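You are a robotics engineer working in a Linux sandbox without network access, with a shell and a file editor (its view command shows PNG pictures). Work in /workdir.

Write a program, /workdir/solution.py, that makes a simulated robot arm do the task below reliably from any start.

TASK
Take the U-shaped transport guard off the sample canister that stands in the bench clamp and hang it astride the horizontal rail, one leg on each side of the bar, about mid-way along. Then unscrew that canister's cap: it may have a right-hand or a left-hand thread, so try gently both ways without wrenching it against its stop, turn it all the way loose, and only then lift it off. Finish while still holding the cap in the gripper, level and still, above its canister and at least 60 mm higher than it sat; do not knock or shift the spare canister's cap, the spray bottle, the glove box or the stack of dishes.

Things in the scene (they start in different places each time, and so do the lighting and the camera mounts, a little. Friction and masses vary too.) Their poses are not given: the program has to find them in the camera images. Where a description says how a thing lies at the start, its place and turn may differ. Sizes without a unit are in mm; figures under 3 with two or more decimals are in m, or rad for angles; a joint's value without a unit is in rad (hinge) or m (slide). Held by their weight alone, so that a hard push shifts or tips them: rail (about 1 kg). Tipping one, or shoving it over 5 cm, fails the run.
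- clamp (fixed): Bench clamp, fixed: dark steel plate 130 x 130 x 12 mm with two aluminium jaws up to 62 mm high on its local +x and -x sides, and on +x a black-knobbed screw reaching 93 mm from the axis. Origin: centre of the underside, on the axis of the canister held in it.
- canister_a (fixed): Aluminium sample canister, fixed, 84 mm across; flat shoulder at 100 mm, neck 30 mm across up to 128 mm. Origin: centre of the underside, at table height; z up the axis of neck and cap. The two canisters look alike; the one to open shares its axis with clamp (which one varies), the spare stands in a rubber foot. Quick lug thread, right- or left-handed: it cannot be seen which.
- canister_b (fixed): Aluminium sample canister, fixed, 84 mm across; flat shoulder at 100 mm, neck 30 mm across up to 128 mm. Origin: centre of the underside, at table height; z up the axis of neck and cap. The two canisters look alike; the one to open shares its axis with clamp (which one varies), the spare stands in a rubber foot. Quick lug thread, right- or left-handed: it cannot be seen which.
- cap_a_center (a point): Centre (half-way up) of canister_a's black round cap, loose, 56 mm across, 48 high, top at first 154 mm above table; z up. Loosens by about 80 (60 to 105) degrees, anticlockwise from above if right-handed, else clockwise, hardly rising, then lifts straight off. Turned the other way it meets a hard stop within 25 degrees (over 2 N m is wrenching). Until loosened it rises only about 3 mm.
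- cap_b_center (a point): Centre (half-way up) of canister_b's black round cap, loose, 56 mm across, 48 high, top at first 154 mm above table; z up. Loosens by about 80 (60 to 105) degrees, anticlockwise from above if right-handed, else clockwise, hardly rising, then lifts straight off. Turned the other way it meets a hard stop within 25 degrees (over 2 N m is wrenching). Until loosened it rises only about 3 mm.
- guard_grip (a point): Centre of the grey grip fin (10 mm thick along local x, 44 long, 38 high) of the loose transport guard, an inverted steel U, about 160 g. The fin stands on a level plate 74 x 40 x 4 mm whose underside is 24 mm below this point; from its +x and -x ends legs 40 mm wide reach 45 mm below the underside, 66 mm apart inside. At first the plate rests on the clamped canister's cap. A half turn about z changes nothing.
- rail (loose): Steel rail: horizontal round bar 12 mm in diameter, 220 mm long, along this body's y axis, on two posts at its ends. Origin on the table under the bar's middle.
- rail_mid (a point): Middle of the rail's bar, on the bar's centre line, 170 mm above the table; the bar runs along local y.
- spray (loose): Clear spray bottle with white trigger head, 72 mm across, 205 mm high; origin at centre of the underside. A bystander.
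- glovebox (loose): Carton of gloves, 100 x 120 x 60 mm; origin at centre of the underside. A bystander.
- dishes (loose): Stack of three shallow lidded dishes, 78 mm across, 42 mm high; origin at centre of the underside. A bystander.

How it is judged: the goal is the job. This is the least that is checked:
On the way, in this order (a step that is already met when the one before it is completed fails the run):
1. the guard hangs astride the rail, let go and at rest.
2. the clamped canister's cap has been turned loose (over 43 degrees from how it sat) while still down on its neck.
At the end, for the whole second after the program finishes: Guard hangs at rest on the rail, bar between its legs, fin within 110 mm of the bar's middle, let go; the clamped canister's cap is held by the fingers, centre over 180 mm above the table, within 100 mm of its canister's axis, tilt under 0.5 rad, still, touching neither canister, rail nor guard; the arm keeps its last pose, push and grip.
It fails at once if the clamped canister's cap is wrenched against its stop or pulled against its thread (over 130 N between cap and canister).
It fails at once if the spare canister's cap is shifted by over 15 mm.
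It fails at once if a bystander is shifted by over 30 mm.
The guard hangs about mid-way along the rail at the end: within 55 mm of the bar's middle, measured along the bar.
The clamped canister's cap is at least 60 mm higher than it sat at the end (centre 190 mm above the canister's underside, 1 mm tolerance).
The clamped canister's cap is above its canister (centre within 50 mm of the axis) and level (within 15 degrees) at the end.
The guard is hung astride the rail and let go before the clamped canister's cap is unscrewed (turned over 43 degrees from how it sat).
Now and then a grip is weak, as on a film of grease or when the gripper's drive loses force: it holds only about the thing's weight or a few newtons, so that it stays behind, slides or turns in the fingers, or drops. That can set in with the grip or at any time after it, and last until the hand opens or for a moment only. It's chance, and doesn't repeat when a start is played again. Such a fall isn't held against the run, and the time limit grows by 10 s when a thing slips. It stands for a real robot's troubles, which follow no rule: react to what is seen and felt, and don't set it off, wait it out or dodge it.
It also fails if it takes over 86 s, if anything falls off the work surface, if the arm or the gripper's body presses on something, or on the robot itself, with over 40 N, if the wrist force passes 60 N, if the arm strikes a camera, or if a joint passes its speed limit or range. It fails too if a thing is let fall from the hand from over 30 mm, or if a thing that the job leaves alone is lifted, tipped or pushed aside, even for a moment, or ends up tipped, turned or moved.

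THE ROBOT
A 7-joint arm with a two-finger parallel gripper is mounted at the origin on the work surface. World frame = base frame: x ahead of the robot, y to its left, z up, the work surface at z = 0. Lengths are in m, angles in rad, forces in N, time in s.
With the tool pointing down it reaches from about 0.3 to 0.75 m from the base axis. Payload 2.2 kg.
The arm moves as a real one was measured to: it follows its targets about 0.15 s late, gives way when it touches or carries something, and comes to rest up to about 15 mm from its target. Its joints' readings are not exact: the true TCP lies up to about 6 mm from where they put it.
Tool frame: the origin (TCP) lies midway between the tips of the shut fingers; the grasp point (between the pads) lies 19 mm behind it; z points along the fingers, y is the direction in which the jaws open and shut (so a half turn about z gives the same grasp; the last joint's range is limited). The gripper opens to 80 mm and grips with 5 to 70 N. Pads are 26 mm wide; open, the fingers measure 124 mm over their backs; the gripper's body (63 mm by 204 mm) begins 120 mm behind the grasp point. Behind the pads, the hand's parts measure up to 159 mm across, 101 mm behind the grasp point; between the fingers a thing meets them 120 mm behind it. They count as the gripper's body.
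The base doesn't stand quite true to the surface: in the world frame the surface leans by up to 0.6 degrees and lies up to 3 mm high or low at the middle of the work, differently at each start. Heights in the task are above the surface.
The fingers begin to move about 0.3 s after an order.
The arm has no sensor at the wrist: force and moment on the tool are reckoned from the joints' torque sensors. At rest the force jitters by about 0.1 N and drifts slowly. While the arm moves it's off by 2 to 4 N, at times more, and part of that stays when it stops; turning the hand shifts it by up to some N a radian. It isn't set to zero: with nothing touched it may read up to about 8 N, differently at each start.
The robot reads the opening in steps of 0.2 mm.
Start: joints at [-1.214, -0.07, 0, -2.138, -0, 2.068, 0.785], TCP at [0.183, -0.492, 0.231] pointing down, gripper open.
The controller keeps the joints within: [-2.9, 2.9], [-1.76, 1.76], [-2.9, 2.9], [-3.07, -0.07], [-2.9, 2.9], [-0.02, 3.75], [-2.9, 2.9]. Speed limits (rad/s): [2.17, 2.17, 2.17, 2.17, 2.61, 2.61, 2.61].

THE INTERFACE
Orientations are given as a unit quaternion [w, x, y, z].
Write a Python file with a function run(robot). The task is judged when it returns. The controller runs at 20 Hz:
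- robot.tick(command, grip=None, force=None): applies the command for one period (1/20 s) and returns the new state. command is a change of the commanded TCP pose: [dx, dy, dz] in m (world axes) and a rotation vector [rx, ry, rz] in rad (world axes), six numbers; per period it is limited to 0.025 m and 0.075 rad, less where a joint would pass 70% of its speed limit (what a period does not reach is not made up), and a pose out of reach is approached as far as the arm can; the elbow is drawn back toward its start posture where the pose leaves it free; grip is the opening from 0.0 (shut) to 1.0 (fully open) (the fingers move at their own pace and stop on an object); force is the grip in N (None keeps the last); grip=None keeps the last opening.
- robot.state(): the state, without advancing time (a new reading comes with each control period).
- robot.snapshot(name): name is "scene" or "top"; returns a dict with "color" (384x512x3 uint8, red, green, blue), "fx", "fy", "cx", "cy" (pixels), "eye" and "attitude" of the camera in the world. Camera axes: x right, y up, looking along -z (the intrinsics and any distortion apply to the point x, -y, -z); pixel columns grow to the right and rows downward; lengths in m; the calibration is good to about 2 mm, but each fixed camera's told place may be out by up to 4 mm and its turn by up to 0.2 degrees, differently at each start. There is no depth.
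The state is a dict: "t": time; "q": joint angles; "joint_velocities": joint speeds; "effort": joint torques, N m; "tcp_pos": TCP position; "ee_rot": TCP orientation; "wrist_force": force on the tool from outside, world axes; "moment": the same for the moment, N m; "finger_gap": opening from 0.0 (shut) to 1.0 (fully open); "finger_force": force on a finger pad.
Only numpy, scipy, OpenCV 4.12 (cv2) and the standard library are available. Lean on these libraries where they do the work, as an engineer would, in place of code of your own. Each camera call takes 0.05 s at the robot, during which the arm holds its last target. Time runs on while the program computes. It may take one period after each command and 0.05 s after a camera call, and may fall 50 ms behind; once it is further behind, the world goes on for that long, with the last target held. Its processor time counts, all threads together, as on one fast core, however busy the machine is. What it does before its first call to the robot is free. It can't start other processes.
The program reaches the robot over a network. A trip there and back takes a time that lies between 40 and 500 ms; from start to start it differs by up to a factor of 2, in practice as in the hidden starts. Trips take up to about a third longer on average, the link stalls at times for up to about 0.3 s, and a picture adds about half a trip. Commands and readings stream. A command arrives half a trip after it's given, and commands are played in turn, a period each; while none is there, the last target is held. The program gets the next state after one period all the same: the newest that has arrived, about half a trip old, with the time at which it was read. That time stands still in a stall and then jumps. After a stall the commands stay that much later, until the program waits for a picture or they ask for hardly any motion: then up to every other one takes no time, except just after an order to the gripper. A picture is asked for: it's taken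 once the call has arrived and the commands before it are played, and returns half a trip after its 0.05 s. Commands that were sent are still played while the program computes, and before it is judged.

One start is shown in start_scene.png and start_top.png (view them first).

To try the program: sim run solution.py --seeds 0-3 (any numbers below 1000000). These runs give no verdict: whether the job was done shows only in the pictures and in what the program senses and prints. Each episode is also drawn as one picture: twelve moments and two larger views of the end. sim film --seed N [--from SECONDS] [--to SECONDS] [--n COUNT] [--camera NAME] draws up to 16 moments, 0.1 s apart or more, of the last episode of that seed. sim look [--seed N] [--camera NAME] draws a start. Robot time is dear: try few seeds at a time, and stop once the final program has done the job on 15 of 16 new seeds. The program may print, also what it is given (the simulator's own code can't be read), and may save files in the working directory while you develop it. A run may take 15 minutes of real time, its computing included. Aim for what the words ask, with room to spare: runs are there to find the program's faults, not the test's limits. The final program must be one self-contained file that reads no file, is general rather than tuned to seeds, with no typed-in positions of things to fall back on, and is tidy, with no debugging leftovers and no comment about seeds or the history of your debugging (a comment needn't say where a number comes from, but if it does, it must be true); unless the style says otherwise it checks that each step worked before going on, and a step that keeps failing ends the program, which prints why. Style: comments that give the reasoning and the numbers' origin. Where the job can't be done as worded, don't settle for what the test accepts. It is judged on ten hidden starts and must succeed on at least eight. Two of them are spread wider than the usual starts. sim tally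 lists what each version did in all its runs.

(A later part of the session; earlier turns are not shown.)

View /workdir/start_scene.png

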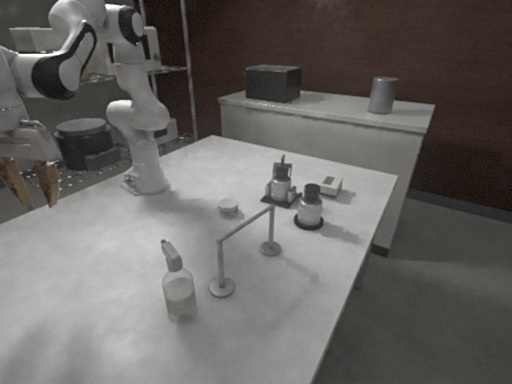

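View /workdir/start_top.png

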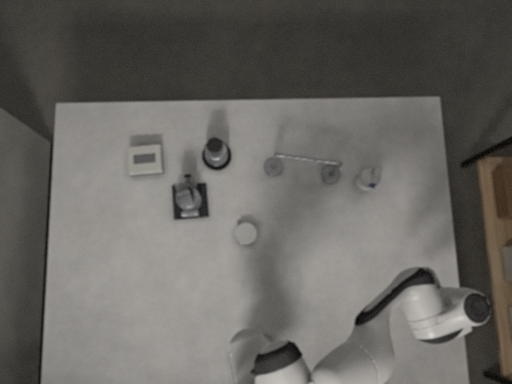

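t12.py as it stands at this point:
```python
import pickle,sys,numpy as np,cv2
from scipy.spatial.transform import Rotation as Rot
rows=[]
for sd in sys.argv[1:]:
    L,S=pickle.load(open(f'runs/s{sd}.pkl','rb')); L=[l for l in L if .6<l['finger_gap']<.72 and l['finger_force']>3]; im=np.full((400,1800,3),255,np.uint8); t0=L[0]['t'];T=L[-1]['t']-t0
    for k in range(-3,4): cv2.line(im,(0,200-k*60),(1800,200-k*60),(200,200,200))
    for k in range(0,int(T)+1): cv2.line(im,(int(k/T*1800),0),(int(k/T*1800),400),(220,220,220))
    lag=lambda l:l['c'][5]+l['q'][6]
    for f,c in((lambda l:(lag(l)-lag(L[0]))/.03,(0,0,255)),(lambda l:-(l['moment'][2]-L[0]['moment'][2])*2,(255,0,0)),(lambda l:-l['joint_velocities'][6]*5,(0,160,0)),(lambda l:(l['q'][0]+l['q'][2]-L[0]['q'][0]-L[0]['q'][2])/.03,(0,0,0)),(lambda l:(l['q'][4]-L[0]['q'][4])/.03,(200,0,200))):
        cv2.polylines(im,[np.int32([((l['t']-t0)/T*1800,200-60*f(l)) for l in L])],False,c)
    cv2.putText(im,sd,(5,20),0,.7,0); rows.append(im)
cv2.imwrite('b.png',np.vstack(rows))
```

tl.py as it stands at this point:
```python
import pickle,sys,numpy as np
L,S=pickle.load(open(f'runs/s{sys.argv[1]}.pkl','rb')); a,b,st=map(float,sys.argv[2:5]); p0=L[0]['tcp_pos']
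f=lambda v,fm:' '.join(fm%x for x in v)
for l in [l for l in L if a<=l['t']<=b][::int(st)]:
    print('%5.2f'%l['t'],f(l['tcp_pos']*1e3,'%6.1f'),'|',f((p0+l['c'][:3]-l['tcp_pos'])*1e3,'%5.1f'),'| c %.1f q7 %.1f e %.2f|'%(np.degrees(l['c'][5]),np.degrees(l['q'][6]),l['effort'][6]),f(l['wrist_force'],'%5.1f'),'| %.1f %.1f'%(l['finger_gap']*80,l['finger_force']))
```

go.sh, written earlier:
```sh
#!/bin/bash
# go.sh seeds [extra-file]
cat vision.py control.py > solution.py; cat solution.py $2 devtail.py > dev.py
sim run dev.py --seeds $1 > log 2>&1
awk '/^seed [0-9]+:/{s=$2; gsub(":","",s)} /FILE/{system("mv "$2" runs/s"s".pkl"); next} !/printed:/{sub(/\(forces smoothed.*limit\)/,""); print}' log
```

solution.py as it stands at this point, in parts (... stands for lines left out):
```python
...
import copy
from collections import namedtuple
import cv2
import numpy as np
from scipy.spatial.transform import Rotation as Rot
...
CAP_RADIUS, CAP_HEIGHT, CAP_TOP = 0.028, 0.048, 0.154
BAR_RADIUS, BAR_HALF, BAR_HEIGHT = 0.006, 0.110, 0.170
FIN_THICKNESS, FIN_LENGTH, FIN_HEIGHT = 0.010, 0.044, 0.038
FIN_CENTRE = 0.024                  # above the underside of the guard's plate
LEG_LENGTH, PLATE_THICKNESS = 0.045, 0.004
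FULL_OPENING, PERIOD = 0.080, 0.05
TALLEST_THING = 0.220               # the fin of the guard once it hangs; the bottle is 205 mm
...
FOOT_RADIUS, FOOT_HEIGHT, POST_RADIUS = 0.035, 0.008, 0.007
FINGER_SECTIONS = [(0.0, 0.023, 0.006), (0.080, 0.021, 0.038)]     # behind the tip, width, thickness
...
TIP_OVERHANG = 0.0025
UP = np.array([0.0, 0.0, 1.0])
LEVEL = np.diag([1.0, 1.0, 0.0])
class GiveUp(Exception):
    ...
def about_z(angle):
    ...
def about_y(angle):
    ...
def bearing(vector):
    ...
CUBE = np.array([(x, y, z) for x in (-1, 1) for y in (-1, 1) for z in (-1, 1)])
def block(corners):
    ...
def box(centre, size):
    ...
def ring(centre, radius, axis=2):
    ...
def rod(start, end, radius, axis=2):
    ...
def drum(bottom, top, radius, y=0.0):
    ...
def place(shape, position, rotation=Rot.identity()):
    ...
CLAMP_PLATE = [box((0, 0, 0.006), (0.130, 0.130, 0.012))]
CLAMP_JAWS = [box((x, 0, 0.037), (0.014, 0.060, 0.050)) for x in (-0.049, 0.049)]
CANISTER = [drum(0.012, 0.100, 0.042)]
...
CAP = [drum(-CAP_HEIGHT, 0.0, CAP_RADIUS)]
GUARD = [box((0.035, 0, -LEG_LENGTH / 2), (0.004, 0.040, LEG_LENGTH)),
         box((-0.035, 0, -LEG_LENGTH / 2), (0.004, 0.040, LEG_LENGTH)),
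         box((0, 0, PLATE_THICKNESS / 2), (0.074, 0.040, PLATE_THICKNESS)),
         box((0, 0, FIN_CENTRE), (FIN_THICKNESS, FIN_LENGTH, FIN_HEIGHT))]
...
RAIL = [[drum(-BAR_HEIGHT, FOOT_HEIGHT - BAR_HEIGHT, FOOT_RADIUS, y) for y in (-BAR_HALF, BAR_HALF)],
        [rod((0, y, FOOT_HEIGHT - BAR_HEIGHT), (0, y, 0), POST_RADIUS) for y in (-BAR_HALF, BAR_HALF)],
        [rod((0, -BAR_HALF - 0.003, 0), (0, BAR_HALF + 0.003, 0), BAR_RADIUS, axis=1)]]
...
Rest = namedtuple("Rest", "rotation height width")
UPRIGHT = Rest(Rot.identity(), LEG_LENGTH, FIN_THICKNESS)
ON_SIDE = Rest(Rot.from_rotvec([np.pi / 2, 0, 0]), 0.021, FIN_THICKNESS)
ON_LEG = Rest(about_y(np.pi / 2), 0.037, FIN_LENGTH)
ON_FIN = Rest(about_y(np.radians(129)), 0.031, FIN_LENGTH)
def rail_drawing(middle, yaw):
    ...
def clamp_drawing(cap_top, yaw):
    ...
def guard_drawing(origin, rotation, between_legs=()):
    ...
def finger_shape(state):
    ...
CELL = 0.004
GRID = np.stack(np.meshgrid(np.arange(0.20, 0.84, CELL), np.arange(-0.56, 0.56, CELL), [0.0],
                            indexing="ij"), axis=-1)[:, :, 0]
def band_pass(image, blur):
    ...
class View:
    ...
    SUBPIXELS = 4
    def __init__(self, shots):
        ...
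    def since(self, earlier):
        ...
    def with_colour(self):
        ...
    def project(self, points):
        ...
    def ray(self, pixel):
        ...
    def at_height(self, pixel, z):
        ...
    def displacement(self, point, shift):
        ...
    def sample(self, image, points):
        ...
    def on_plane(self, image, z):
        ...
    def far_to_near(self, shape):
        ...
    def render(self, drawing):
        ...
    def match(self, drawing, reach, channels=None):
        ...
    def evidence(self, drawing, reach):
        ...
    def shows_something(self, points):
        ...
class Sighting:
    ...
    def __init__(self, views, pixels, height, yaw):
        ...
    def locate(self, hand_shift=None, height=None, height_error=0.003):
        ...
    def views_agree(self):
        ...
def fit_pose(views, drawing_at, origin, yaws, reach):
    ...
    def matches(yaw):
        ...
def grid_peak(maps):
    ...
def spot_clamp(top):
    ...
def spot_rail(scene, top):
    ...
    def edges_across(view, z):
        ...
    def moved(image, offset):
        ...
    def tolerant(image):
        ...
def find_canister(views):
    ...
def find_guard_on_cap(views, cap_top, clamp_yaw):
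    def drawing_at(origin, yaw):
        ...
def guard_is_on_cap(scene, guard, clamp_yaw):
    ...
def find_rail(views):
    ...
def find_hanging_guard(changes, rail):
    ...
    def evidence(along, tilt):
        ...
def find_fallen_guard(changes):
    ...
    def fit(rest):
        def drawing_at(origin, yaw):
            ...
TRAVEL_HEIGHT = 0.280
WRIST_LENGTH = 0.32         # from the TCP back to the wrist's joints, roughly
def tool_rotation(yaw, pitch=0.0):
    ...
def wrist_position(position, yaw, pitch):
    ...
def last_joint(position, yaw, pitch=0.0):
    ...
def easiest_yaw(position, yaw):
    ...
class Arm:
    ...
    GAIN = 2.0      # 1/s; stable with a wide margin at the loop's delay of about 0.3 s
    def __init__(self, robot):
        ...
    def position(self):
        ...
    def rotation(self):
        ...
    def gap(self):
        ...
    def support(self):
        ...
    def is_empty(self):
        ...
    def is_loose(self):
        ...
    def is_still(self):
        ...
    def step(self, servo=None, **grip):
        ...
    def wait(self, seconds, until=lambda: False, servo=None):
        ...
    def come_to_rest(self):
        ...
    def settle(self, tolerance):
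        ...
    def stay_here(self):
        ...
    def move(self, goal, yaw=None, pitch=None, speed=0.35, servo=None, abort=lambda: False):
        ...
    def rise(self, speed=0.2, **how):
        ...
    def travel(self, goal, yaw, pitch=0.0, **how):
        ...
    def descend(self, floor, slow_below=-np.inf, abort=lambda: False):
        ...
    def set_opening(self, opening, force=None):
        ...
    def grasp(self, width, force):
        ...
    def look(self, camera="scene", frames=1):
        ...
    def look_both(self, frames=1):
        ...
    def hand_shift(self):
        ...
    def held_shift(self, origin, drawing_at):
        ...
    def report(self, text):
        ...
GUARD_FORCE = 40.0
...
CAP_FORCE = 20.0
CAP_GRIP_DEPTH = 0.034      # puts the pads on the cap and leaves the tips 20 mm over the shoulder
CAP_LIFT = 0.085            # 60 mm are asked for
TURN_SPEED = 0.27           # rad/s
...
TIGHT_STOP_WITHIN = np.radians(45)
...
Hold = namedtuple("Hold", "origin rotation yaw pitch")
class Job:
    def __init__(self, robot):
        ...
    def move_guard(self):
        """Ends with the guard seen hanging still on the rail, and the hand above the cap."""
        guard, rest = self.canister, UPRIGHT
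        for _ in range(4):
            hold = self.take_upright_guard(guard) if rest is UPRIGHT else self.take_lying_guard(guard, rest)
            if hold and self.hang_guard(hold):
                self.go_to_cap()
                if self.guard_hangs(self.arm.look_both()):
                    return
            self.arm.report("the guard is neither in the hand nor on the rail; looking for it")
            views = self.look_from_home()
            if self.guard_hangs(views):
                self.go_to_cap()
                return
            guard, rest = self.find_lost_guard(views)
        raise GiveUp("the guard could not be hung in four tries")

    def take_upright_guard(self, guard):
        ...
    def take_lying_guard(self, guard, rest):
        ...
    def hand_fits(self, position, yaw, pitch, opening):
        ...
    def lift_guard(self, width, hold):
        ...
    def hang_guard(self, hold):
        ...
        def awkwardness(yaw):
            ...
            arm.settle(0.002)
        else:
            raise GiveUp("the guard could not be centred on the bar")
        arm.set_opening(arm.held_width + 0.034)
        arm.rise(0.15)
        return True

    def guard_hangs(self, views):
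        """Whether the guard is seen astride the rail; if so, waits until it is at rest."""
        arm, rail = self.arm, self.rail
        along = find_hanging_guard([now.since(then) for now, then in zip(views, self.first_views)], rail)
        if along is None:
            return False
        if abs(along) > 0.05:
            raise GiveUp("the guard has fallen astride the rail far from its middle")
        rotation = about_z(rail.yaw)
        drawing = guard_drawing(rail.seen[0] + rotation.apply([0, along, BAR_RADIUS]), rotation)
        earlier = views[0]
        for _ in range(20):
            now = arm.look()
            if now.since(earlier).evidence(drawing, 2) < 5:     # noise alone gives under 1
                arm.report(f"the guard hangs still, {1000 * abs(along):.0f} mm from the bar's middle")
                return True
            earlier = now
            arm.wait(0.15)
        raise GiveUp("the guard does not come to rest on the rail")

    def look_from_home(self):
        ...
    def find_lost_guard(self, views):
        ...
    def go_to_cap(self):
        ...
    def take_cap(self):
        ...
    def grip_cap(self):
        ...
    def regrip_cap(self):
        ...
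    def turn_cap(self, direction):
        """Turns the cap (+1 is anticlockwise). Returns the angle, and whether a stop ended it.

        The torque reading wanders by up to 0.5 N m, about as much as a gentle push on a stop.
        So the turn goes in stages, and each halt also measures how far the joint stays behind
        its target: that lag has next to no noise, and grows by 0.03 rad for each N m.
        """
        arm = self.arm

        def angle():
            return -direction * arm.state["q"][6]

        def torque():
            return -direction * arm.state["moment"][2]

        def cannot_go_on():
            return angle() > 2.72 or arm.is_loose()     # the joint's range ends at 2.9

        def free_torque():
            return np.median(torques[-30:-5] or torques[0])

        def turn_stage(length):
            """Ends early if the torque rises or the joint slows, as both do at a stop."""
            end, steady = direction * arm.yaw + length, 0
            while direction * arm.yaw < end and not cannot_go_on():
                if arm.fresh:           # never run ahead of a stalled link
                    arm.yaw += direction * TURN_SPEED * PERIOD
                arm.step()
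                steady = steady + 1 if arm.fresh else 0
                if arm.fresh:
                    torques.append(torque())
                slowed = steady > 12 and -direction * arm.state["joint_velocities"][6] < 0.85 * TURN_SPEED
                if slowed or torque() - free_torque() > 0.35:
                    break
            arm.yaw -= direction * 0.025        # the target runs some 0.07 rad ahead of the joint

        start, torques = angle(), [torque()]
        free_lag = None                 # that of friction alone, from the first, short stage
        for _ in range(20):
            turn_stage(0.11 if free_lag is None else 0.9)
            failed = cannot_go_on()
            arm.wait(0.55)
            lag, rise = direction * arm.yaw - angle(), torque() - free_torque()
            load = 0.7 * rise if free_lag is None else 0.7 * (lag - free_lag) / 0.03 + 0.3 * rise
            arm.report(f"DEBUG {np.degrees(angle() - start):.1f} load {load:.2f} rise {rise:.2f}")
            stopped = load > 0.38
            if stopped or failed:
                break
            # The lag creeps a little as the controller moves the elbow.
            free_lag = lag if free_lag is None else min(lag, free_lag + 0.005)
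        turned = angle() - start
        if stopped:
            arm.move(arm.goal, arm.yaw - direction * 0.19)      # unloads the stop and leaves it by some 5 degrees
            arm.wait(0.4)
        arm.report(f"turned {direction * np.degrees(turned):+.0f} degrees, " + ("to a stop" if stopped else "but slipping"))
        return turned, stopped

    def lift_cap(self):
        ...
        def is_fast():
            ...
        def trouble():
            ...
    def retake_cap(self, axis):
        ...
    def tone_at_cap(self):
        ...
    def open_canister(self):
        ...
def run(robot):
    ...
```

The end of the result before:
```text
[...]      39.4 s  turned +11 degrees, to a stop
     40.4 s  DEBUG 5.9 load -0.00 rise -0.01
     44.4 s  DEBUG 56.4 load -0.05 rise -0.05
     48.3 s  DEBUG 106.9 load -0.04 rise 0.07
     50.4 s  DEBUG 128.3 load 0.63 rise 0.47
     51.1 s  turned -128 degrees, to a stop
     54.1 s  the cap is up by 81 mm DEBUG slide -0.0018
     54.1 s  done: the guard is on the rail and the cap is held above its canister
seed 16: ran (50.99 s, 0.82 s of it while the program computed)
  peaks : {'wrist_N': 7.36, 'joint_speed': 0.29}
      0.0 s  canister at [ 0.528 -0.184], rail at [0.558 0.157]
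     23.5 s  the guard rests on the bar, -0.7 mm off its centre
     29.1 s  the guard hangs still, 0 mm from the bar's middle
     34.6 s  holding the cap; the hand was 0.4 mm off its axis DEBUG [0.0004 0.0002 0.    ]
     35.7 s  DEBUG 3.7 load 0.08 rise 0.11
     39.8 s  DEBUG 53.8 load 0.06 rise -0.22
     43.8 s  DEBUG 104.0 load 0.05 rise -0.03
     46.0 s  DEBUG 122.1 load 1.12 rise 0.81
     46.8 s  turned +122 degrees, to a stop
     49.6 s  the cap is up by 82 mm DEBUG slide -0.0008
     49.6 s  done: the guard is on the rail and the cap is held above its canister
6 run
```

```bash
cd /workdir; python3 - <<'E'
s=open('solution.py').read()
s=s.replace('''        start, torques = angle(), [torque()]
''','''        start = angle()
''').replace('''            turn_stage(0.11 if''','''            torques, began = [torque()], arm.state["t"]
            turn_stage(0.11 if''').replace('''            # The lag creeps a little as the controller moves the elbow.
            free_lag = lag if free_lag is None else min(lag, free_lag + 0.005)''','''            # The lag was seen to creep by up to 0.0025 rad/s while the cap turned freely.
            creep = 0.0025 * (arm.state["t"] - began)
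            free_lag = lag if free_lag is None else min(lag, free_lag + creep)''').replace("stopped = load > 0.38","stopped = load > 0.42       # in trials under 0.3 when free and over 0.6 at a stop")
s=s.replace('''                if self.guard_hangs(self.arm.look_both()):''','''                if self.guard_hangs(self.arm.look_both(), within=BAR_HALF):''').replace("if self.guard_hangs(views):","if self.guard_hangs(views, within=0.045):     # it may have dropped right onto the bar").replace("def guard_hangs(self, views):","def guard_hangs(self, views, within):").replace("if abs(along) > 0.05:","if abs(along) > within:")
open('solution.py','w').write(s)
E
cat > fault.py <<'E'

import os
_run0=run
class _Fault:
    """mode: (thing, trigger, duration, hidden)"""
    def __init__(s,r,faults): s.r=r; s.f=list(faults); s.on=None; s.closed=False; s.st=r.state(); s.force=20
    def state(s): return s.r.state()
    def snapshot(s,n): return s.r.snapshot(n)
    def tick(s,c,grip=None,force=None):
        if force: s.force=force
        st=s.st
        if grip is not None:
            s.closed=grip==0; s.on=None; s.p0=st['tcp_pos'].copy(); s.q0=st['q'][6]
        if s.f and s.closed and s.on is None and grip is None:
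            thing,trig,dur,hid=s.f[0]
            if (thing=='cap')==(s.force==20) and trig(st['tcp_pos']-s.p0,st['q'][6]-s.q0):
                s.on=(st['t']+dur,hid,st['finger_gap']); grip=(.0575 if thing=='cap' else .0115)/.08; s.f.pop(0); print('   FAULT',thing,st['t'],st['tcp_pos'].round(3))
        elif s.on and st['t']>s.on[0]: s.on=None; grip=0.
        s.st=st=s.r.tick(c,grip=grip,force=force)
        if s.on and s.on[1]: st=dict(st,finger_force=s.force,finger_gap=s.on[2])
        return st
def run(robot): _run0(_Fault(robot,FAULTS))
E
mk(){ (cat fault.py; echo "FAULTS=[$2]") > f_$1.py; }
mk a "('guard',lambda d,q:d[2]>.001,99,0),('cap',lambda d,q:abs(q)>.5,99,0)"
mk b "('guard',lambda d,q:d[2]>.001,2.0,1),('cap',lambda d,q:d[2]>.004,99,0)"
mk c "('cap',lambda d,q:abs(q)>.02,99,1)"
mk d "('cap',lambda d,q:d[2]>.05,.5,0)"
./go.sh 30 f_a.py; ./go.sh 31 f_b.py; ./go.sh 32 f_c.py; ./go.sh 33-34 f_d.py
```

```text
seed 30: ran (34.24 s, 1.23 s of it while the program computed)
  peaks : {'wrist_N': 7.1, 'joint_speed': 0.28}
      0.0 s  canister at [0.462 0.179], rail at [ 0.474 -0.173]
       FAULT guard 13.35 [0.465 0.179 0.16 ]
     24.3 s  the guard is neither in the hand nor on the rail; looking for it
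    Giving up: the guard has fallen and is not to be seen lying on the table.
seed 30 drawn, picture: /workdir/pics/film_44_30.png
1 run
seed 31: ran (93.14 s, 0.76 s of it while the program computed)
  peaks : {'wrist_N': 11.36, 'joint_speed': 0.42}
      0.0 s  canister at [ 0.416 -0.263], rail at [0.581 0.244]
       FAULT guard 12.7917 [ 0.419 -0.27   0.16 ]
     15.4 s  the guard is neither in the hand nor on the rail; looking for it
     45.8 s  the guard rests on the bar, 0.4 mm off its centre
     52.4 s  the guard hangs still, 10 mm from the bar's middle
     58.3 s  holding the cap; the hand was 0.3 mm off its axis DEBUG [0.0003 0.0002 0.    ]
     59.3 s  DEBUG 5.7 load -0.01 rise -0.01
     60.8 s  DEBUG 15.3 load 0.75 rise 0.70
     61.5 s  turned +15 degrees, to a stop
     62.5 s  DEBUG 5.8 load 0.04 rise 0.05
     66.6 s  DEBUG 56.4 load -0.05 rise 0.02
     70.6 s  DEBUG 106.8 load -0.05 rise -0.11
     72.7 s  DEBUG 127.4 load 0.59 rise 0.46
     73.4 s  turned -127 degrees, to a stop
       FAULT cap 74.3333 [ 0.416 -0.267  0.123]
     74.7 s  the cap has slipped; taking it again
     88.8 s  holding the cap; the hand was 0.5 mm off its axis DEBUG [ 0.0005 -0.0002 -0.    ]
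     91.8 s  the cap is up by 84 mm DEBUG slide -0.0027
     91.8 s  done: the guard is on the rail and the cap is held above its canister
seed 31 drawn, picture: /workdir/pics/film_45_31.png
1 run
seed 32: ran (68.87 s, 0.52 s of it while the program computed)
  peaks : {'wrist_N': 19.46, 'joint_speed': 0.39}
      0.0 s  canister at [ 0.641 -0.148], rail at [0.471 0.184]
     21.1 s  the guard rests on the bar, 0.6 mm off its centre
     27.1 s  the guard hangs still, 0 mm from the bar's middle
     34.2 s  holding the cap; the hand was 0.9 mm off its axis DEBUG [-0.0003  0.0008  0.    ]
       FAULT cap 34.6583 [ 0.644 -0.158  0.118]
     35.2 s  DEBUG 4.2 load 0.05 rise 0.08
     39.2 s  DEBUG 53.4 load 0.47 rise -0.03
     39.9 s  turned +53 degrees, to a stop
     42.9 s  the cap is up by 42 mm DEBUG slide 0.0398
     42.9 s  the cap has slipped; taking it again
     57.2 s  holding the cap; the hand was 0.6 mm off its axis DEBUG [ 0.0006 -0.0001  0.    ]
     58.8 s  the cap is still fast
     59.9 s  DEBUG 3.1 load 0.01 rise 0.02
     63.8 s  DEBUG 52.3 load 0.50 rise 0.07
     64.5 s  turned +52 degrees, to a stop
     67.5 s  the cap is up by 81 mm DEBUG slide 0.0010
     67.5 s  done: the guard is on the rail and the cap is held above its canister
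seed 32 drawn, picture: /workdir/pics/film_46_32.png
1 run
seed 33: ran (68.64 s, 0.77 s of it while the program computed)
  peaks : {'wrist_N': 26.71, 'joint_speed': 0.41}
      0.0 s  canister at [ 0.578 -0.219], rail at [0.482 0.134]
     23.6 s  the guard rests on the bar, 0.7 mm off its centre
     29.5 s  the guard hangs still, 10 mm from the bar's middle
     36.2 s  holding the cap; the hand was 0.2 mm off its axis DEBUG [-0.0001 -0.0002  0.    ]
     37.2 s  DEBUG 3.8 load 0.03 rise 0.04
     41.1 s  DEBUG 53.1 load 0.44 rise 0.06
     41.8 s  turned +53 degrees, to a stop
     43.5 s  the cap is still fast
     44.6 s  DEBUG 3.4 load 0.06 rise 0.08
     48.6 s  DEBUG 52.9 load 0.34 rise -0.01
     50.9 s  DEBUG 76.0 load 1.13 rise 0.94
     51.6 s  turned +76 degrees, to a stop
       FAULT cap 54.025 [ 0.581 -0.223  0.172]
     54.8 s  the cap is up by 69 mm DEBUG slide 0.0113
     54.8 s  the cap has slipped; taking it again
    Giving up: no firm grip on the cap.
seed 34: ran (60.53 s, 1.08 s of it while the program computed)
  peaks : {'wrist_N': 8.62, 'joint_speed': 0.42}
      0.0 s  canister at [0.422 0.27 ], rail at [ 0.52  -0.243]
     24.9 s  the guard rests on the bar, -1.3 mm off its centre
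     31.5 s  the guard hangs still, 0 mm from the bar's middle
     37.6 s  holding the cap; the hand was 0.6 mm off its axis DEBUG [-0.0006 -0.0003  0.    ]
     38.7 s  DEBUG 3.2 load 0.00 rise 0.00
     42.7 s  DEBUG 53.6 load 0.00 rise 0.03
     46.7 s  DEBUG 104.0 load -0.02 rise -0.13
     48.4 s  DEBUG 119.1 load 0.69 rise 0.69
     49.1 s  turned +119 degrees, to a stop
       FAULT cap 51.3667 [0.428 0.27  0.173]
     52.0 s  the cap is up by 62 mm DEBUG slide 0.0181
     52.0 s  the cap has slipped; taking it again
    Giving up: the cap has fallen off its canister.
seed 33 drawn, picture: /workdir/pics/film_48_33.png
seed 34 drawn, picture: /workdir/pics/film_48_34.png
2 run
```

```bash
cd /workdir; python3 t12.py 32 33; cat > t13.py <<'E'
from solution import *
import pickle,sys
R=[]
for sd in sys.argv[1:]:
    L,S=pickle.load(open(f'runs/s{sd}.pkl','rb')); B=[View([S[k][1],S[k+1][1]]) for k in(0,2)]; c,cy=find_canister(B)
    R.append(np.hstack([cv2.resize(cv2.getRectSubPix(d['color'],(110,110),tuple(View([d]).project(c.position-.03*UP))),(440,440),interpolation=cv2.INTER_CUBIC)[...,::-1] for n,d,s in S[-4:]]))
cv2.imwrite('a.png',np.vstack(R))
E
python3 t13.py 30 33 34; python3 tl.py 30 12.8 14.5 2
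```

View /workdir/b.png

View /workdir/a.png

View /workdir/pics/film_48_33.png

```text
12.80  463.7  178.4  158.5 |   2.5  -1.5  -3.3 | c 157.5 q7 -22.9 e 1.59|   1.4  -5.7   3.7 | 8.1 40.4
12.88  463.7  178.4  158.5 |   2.2  -1.5  -1.7 | c 157.5 q7 -22.9 e 1.56|   1.4  -5.7   3.7 | 8.1 40.4
12.99  463.7  178.5  158.5 |   2.0  -1.6   1.4 | c 157.5 q7 -22.9 e 1.56|   1.4  -5.7   3.6 | 8.1 40.4
13.10  463.7  178.5  158.5 |   1.8  -1.6   5.9 | c 157.5 q7 -22.9 e 1.56|   1.5  -5.7   3.5 | 8.1 40.4
13.18  463.8  178.5  158.6 |   1.5  -1.7  11.7 | c 157.5 q7 -22.9 e 1.55|   1.3  -5.8   2.1 | 8.1 40.3
13.29  464.0  178.6  159.0 |   1.1  -1.9  18.4 | c 157.5 q7 -22.9 e 1.59|   0.9  -6.0  -0.2 | 8.1 40.3
13.39  465.9  179.6  161.9 |  -1.2  -3.0  23.6 | c 157.5 q7 -22.9 e 1.66|   0.6  -6.2  -0.3 | 8.1 40.3
13.50  469.1  180.9  168.9 |  -5.2  -4.6  25.4 | c 157.5 q7 -22.9 e 1.34|   1.6  -4.4  -0.3 | 8.1 40.3
13.60  469.6  181.1  177.4 |  -7.1  -5.4  26.3 | c 157.5 q7 -22.9 e 1.24|   2.8  -4.2  -0.7 | 8.1 40.3
13.70  469.0  180.7  187.1 |  -7.9  -5.6  26.4 | c 157.5 q7 -22.9 e 1.17|   2.0  -3.7  -0.6 | 8.1 40.3
13.80  467.9  180.1  197.3 |  -8.0  -5.4  26.0 | c 157.5 q7 -22.9 e 1.05|   2.6  -3.3   0.8 | 10.7 0.0
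13.89  467.1  179.6  207.5 |  -8.2  -5.3  25.3 | c 157.5 q7 -22.9 e 1.16|   2.3  -4.0   1.5 | 11.4 0.0
14.00  465.7  179.0  219.1 |  -7.6  -4.9  22.9 | c 157.5 q7 -22.9 e 1.17|  -0.3  -3.8   2.1 | 11.6 0.0
14.10  464.4  178.4  228.9 |  -6.9  -4.4  21.6 | c 157.5 q7 -22.9 e 1.23|   0.3  -4.3   0.8 | 11.6 0.0
14.20  463.5  177.9  237.9 |  -6.3  -4.0  20.1 | c 157.5 q7 -22.9 e 1.33|   1.7  -4.8   2.2 | 11.6 0.0
14.30  462.9  177.7  246.4 |  -5.8  -3.7  18.1 | c 157.5 q7 -22.9 e 1.55|   1.6  -6.1   2.2 | 11.6 0.0
14.40  462.6  177.5  254.1 |  -5.5  -3.4  15.7 | c 157.5 q7 -22.9 e 1.42|   2.2  -5.6   2.1 | 11.6 0.0
14.50  462.4  177.5  260.8 |  -5.3  -3.2  12.9 | c 157.5 q7 -22.9 e 1.17|   2.5  -4.3   3.2 | 11.6 0.0
```

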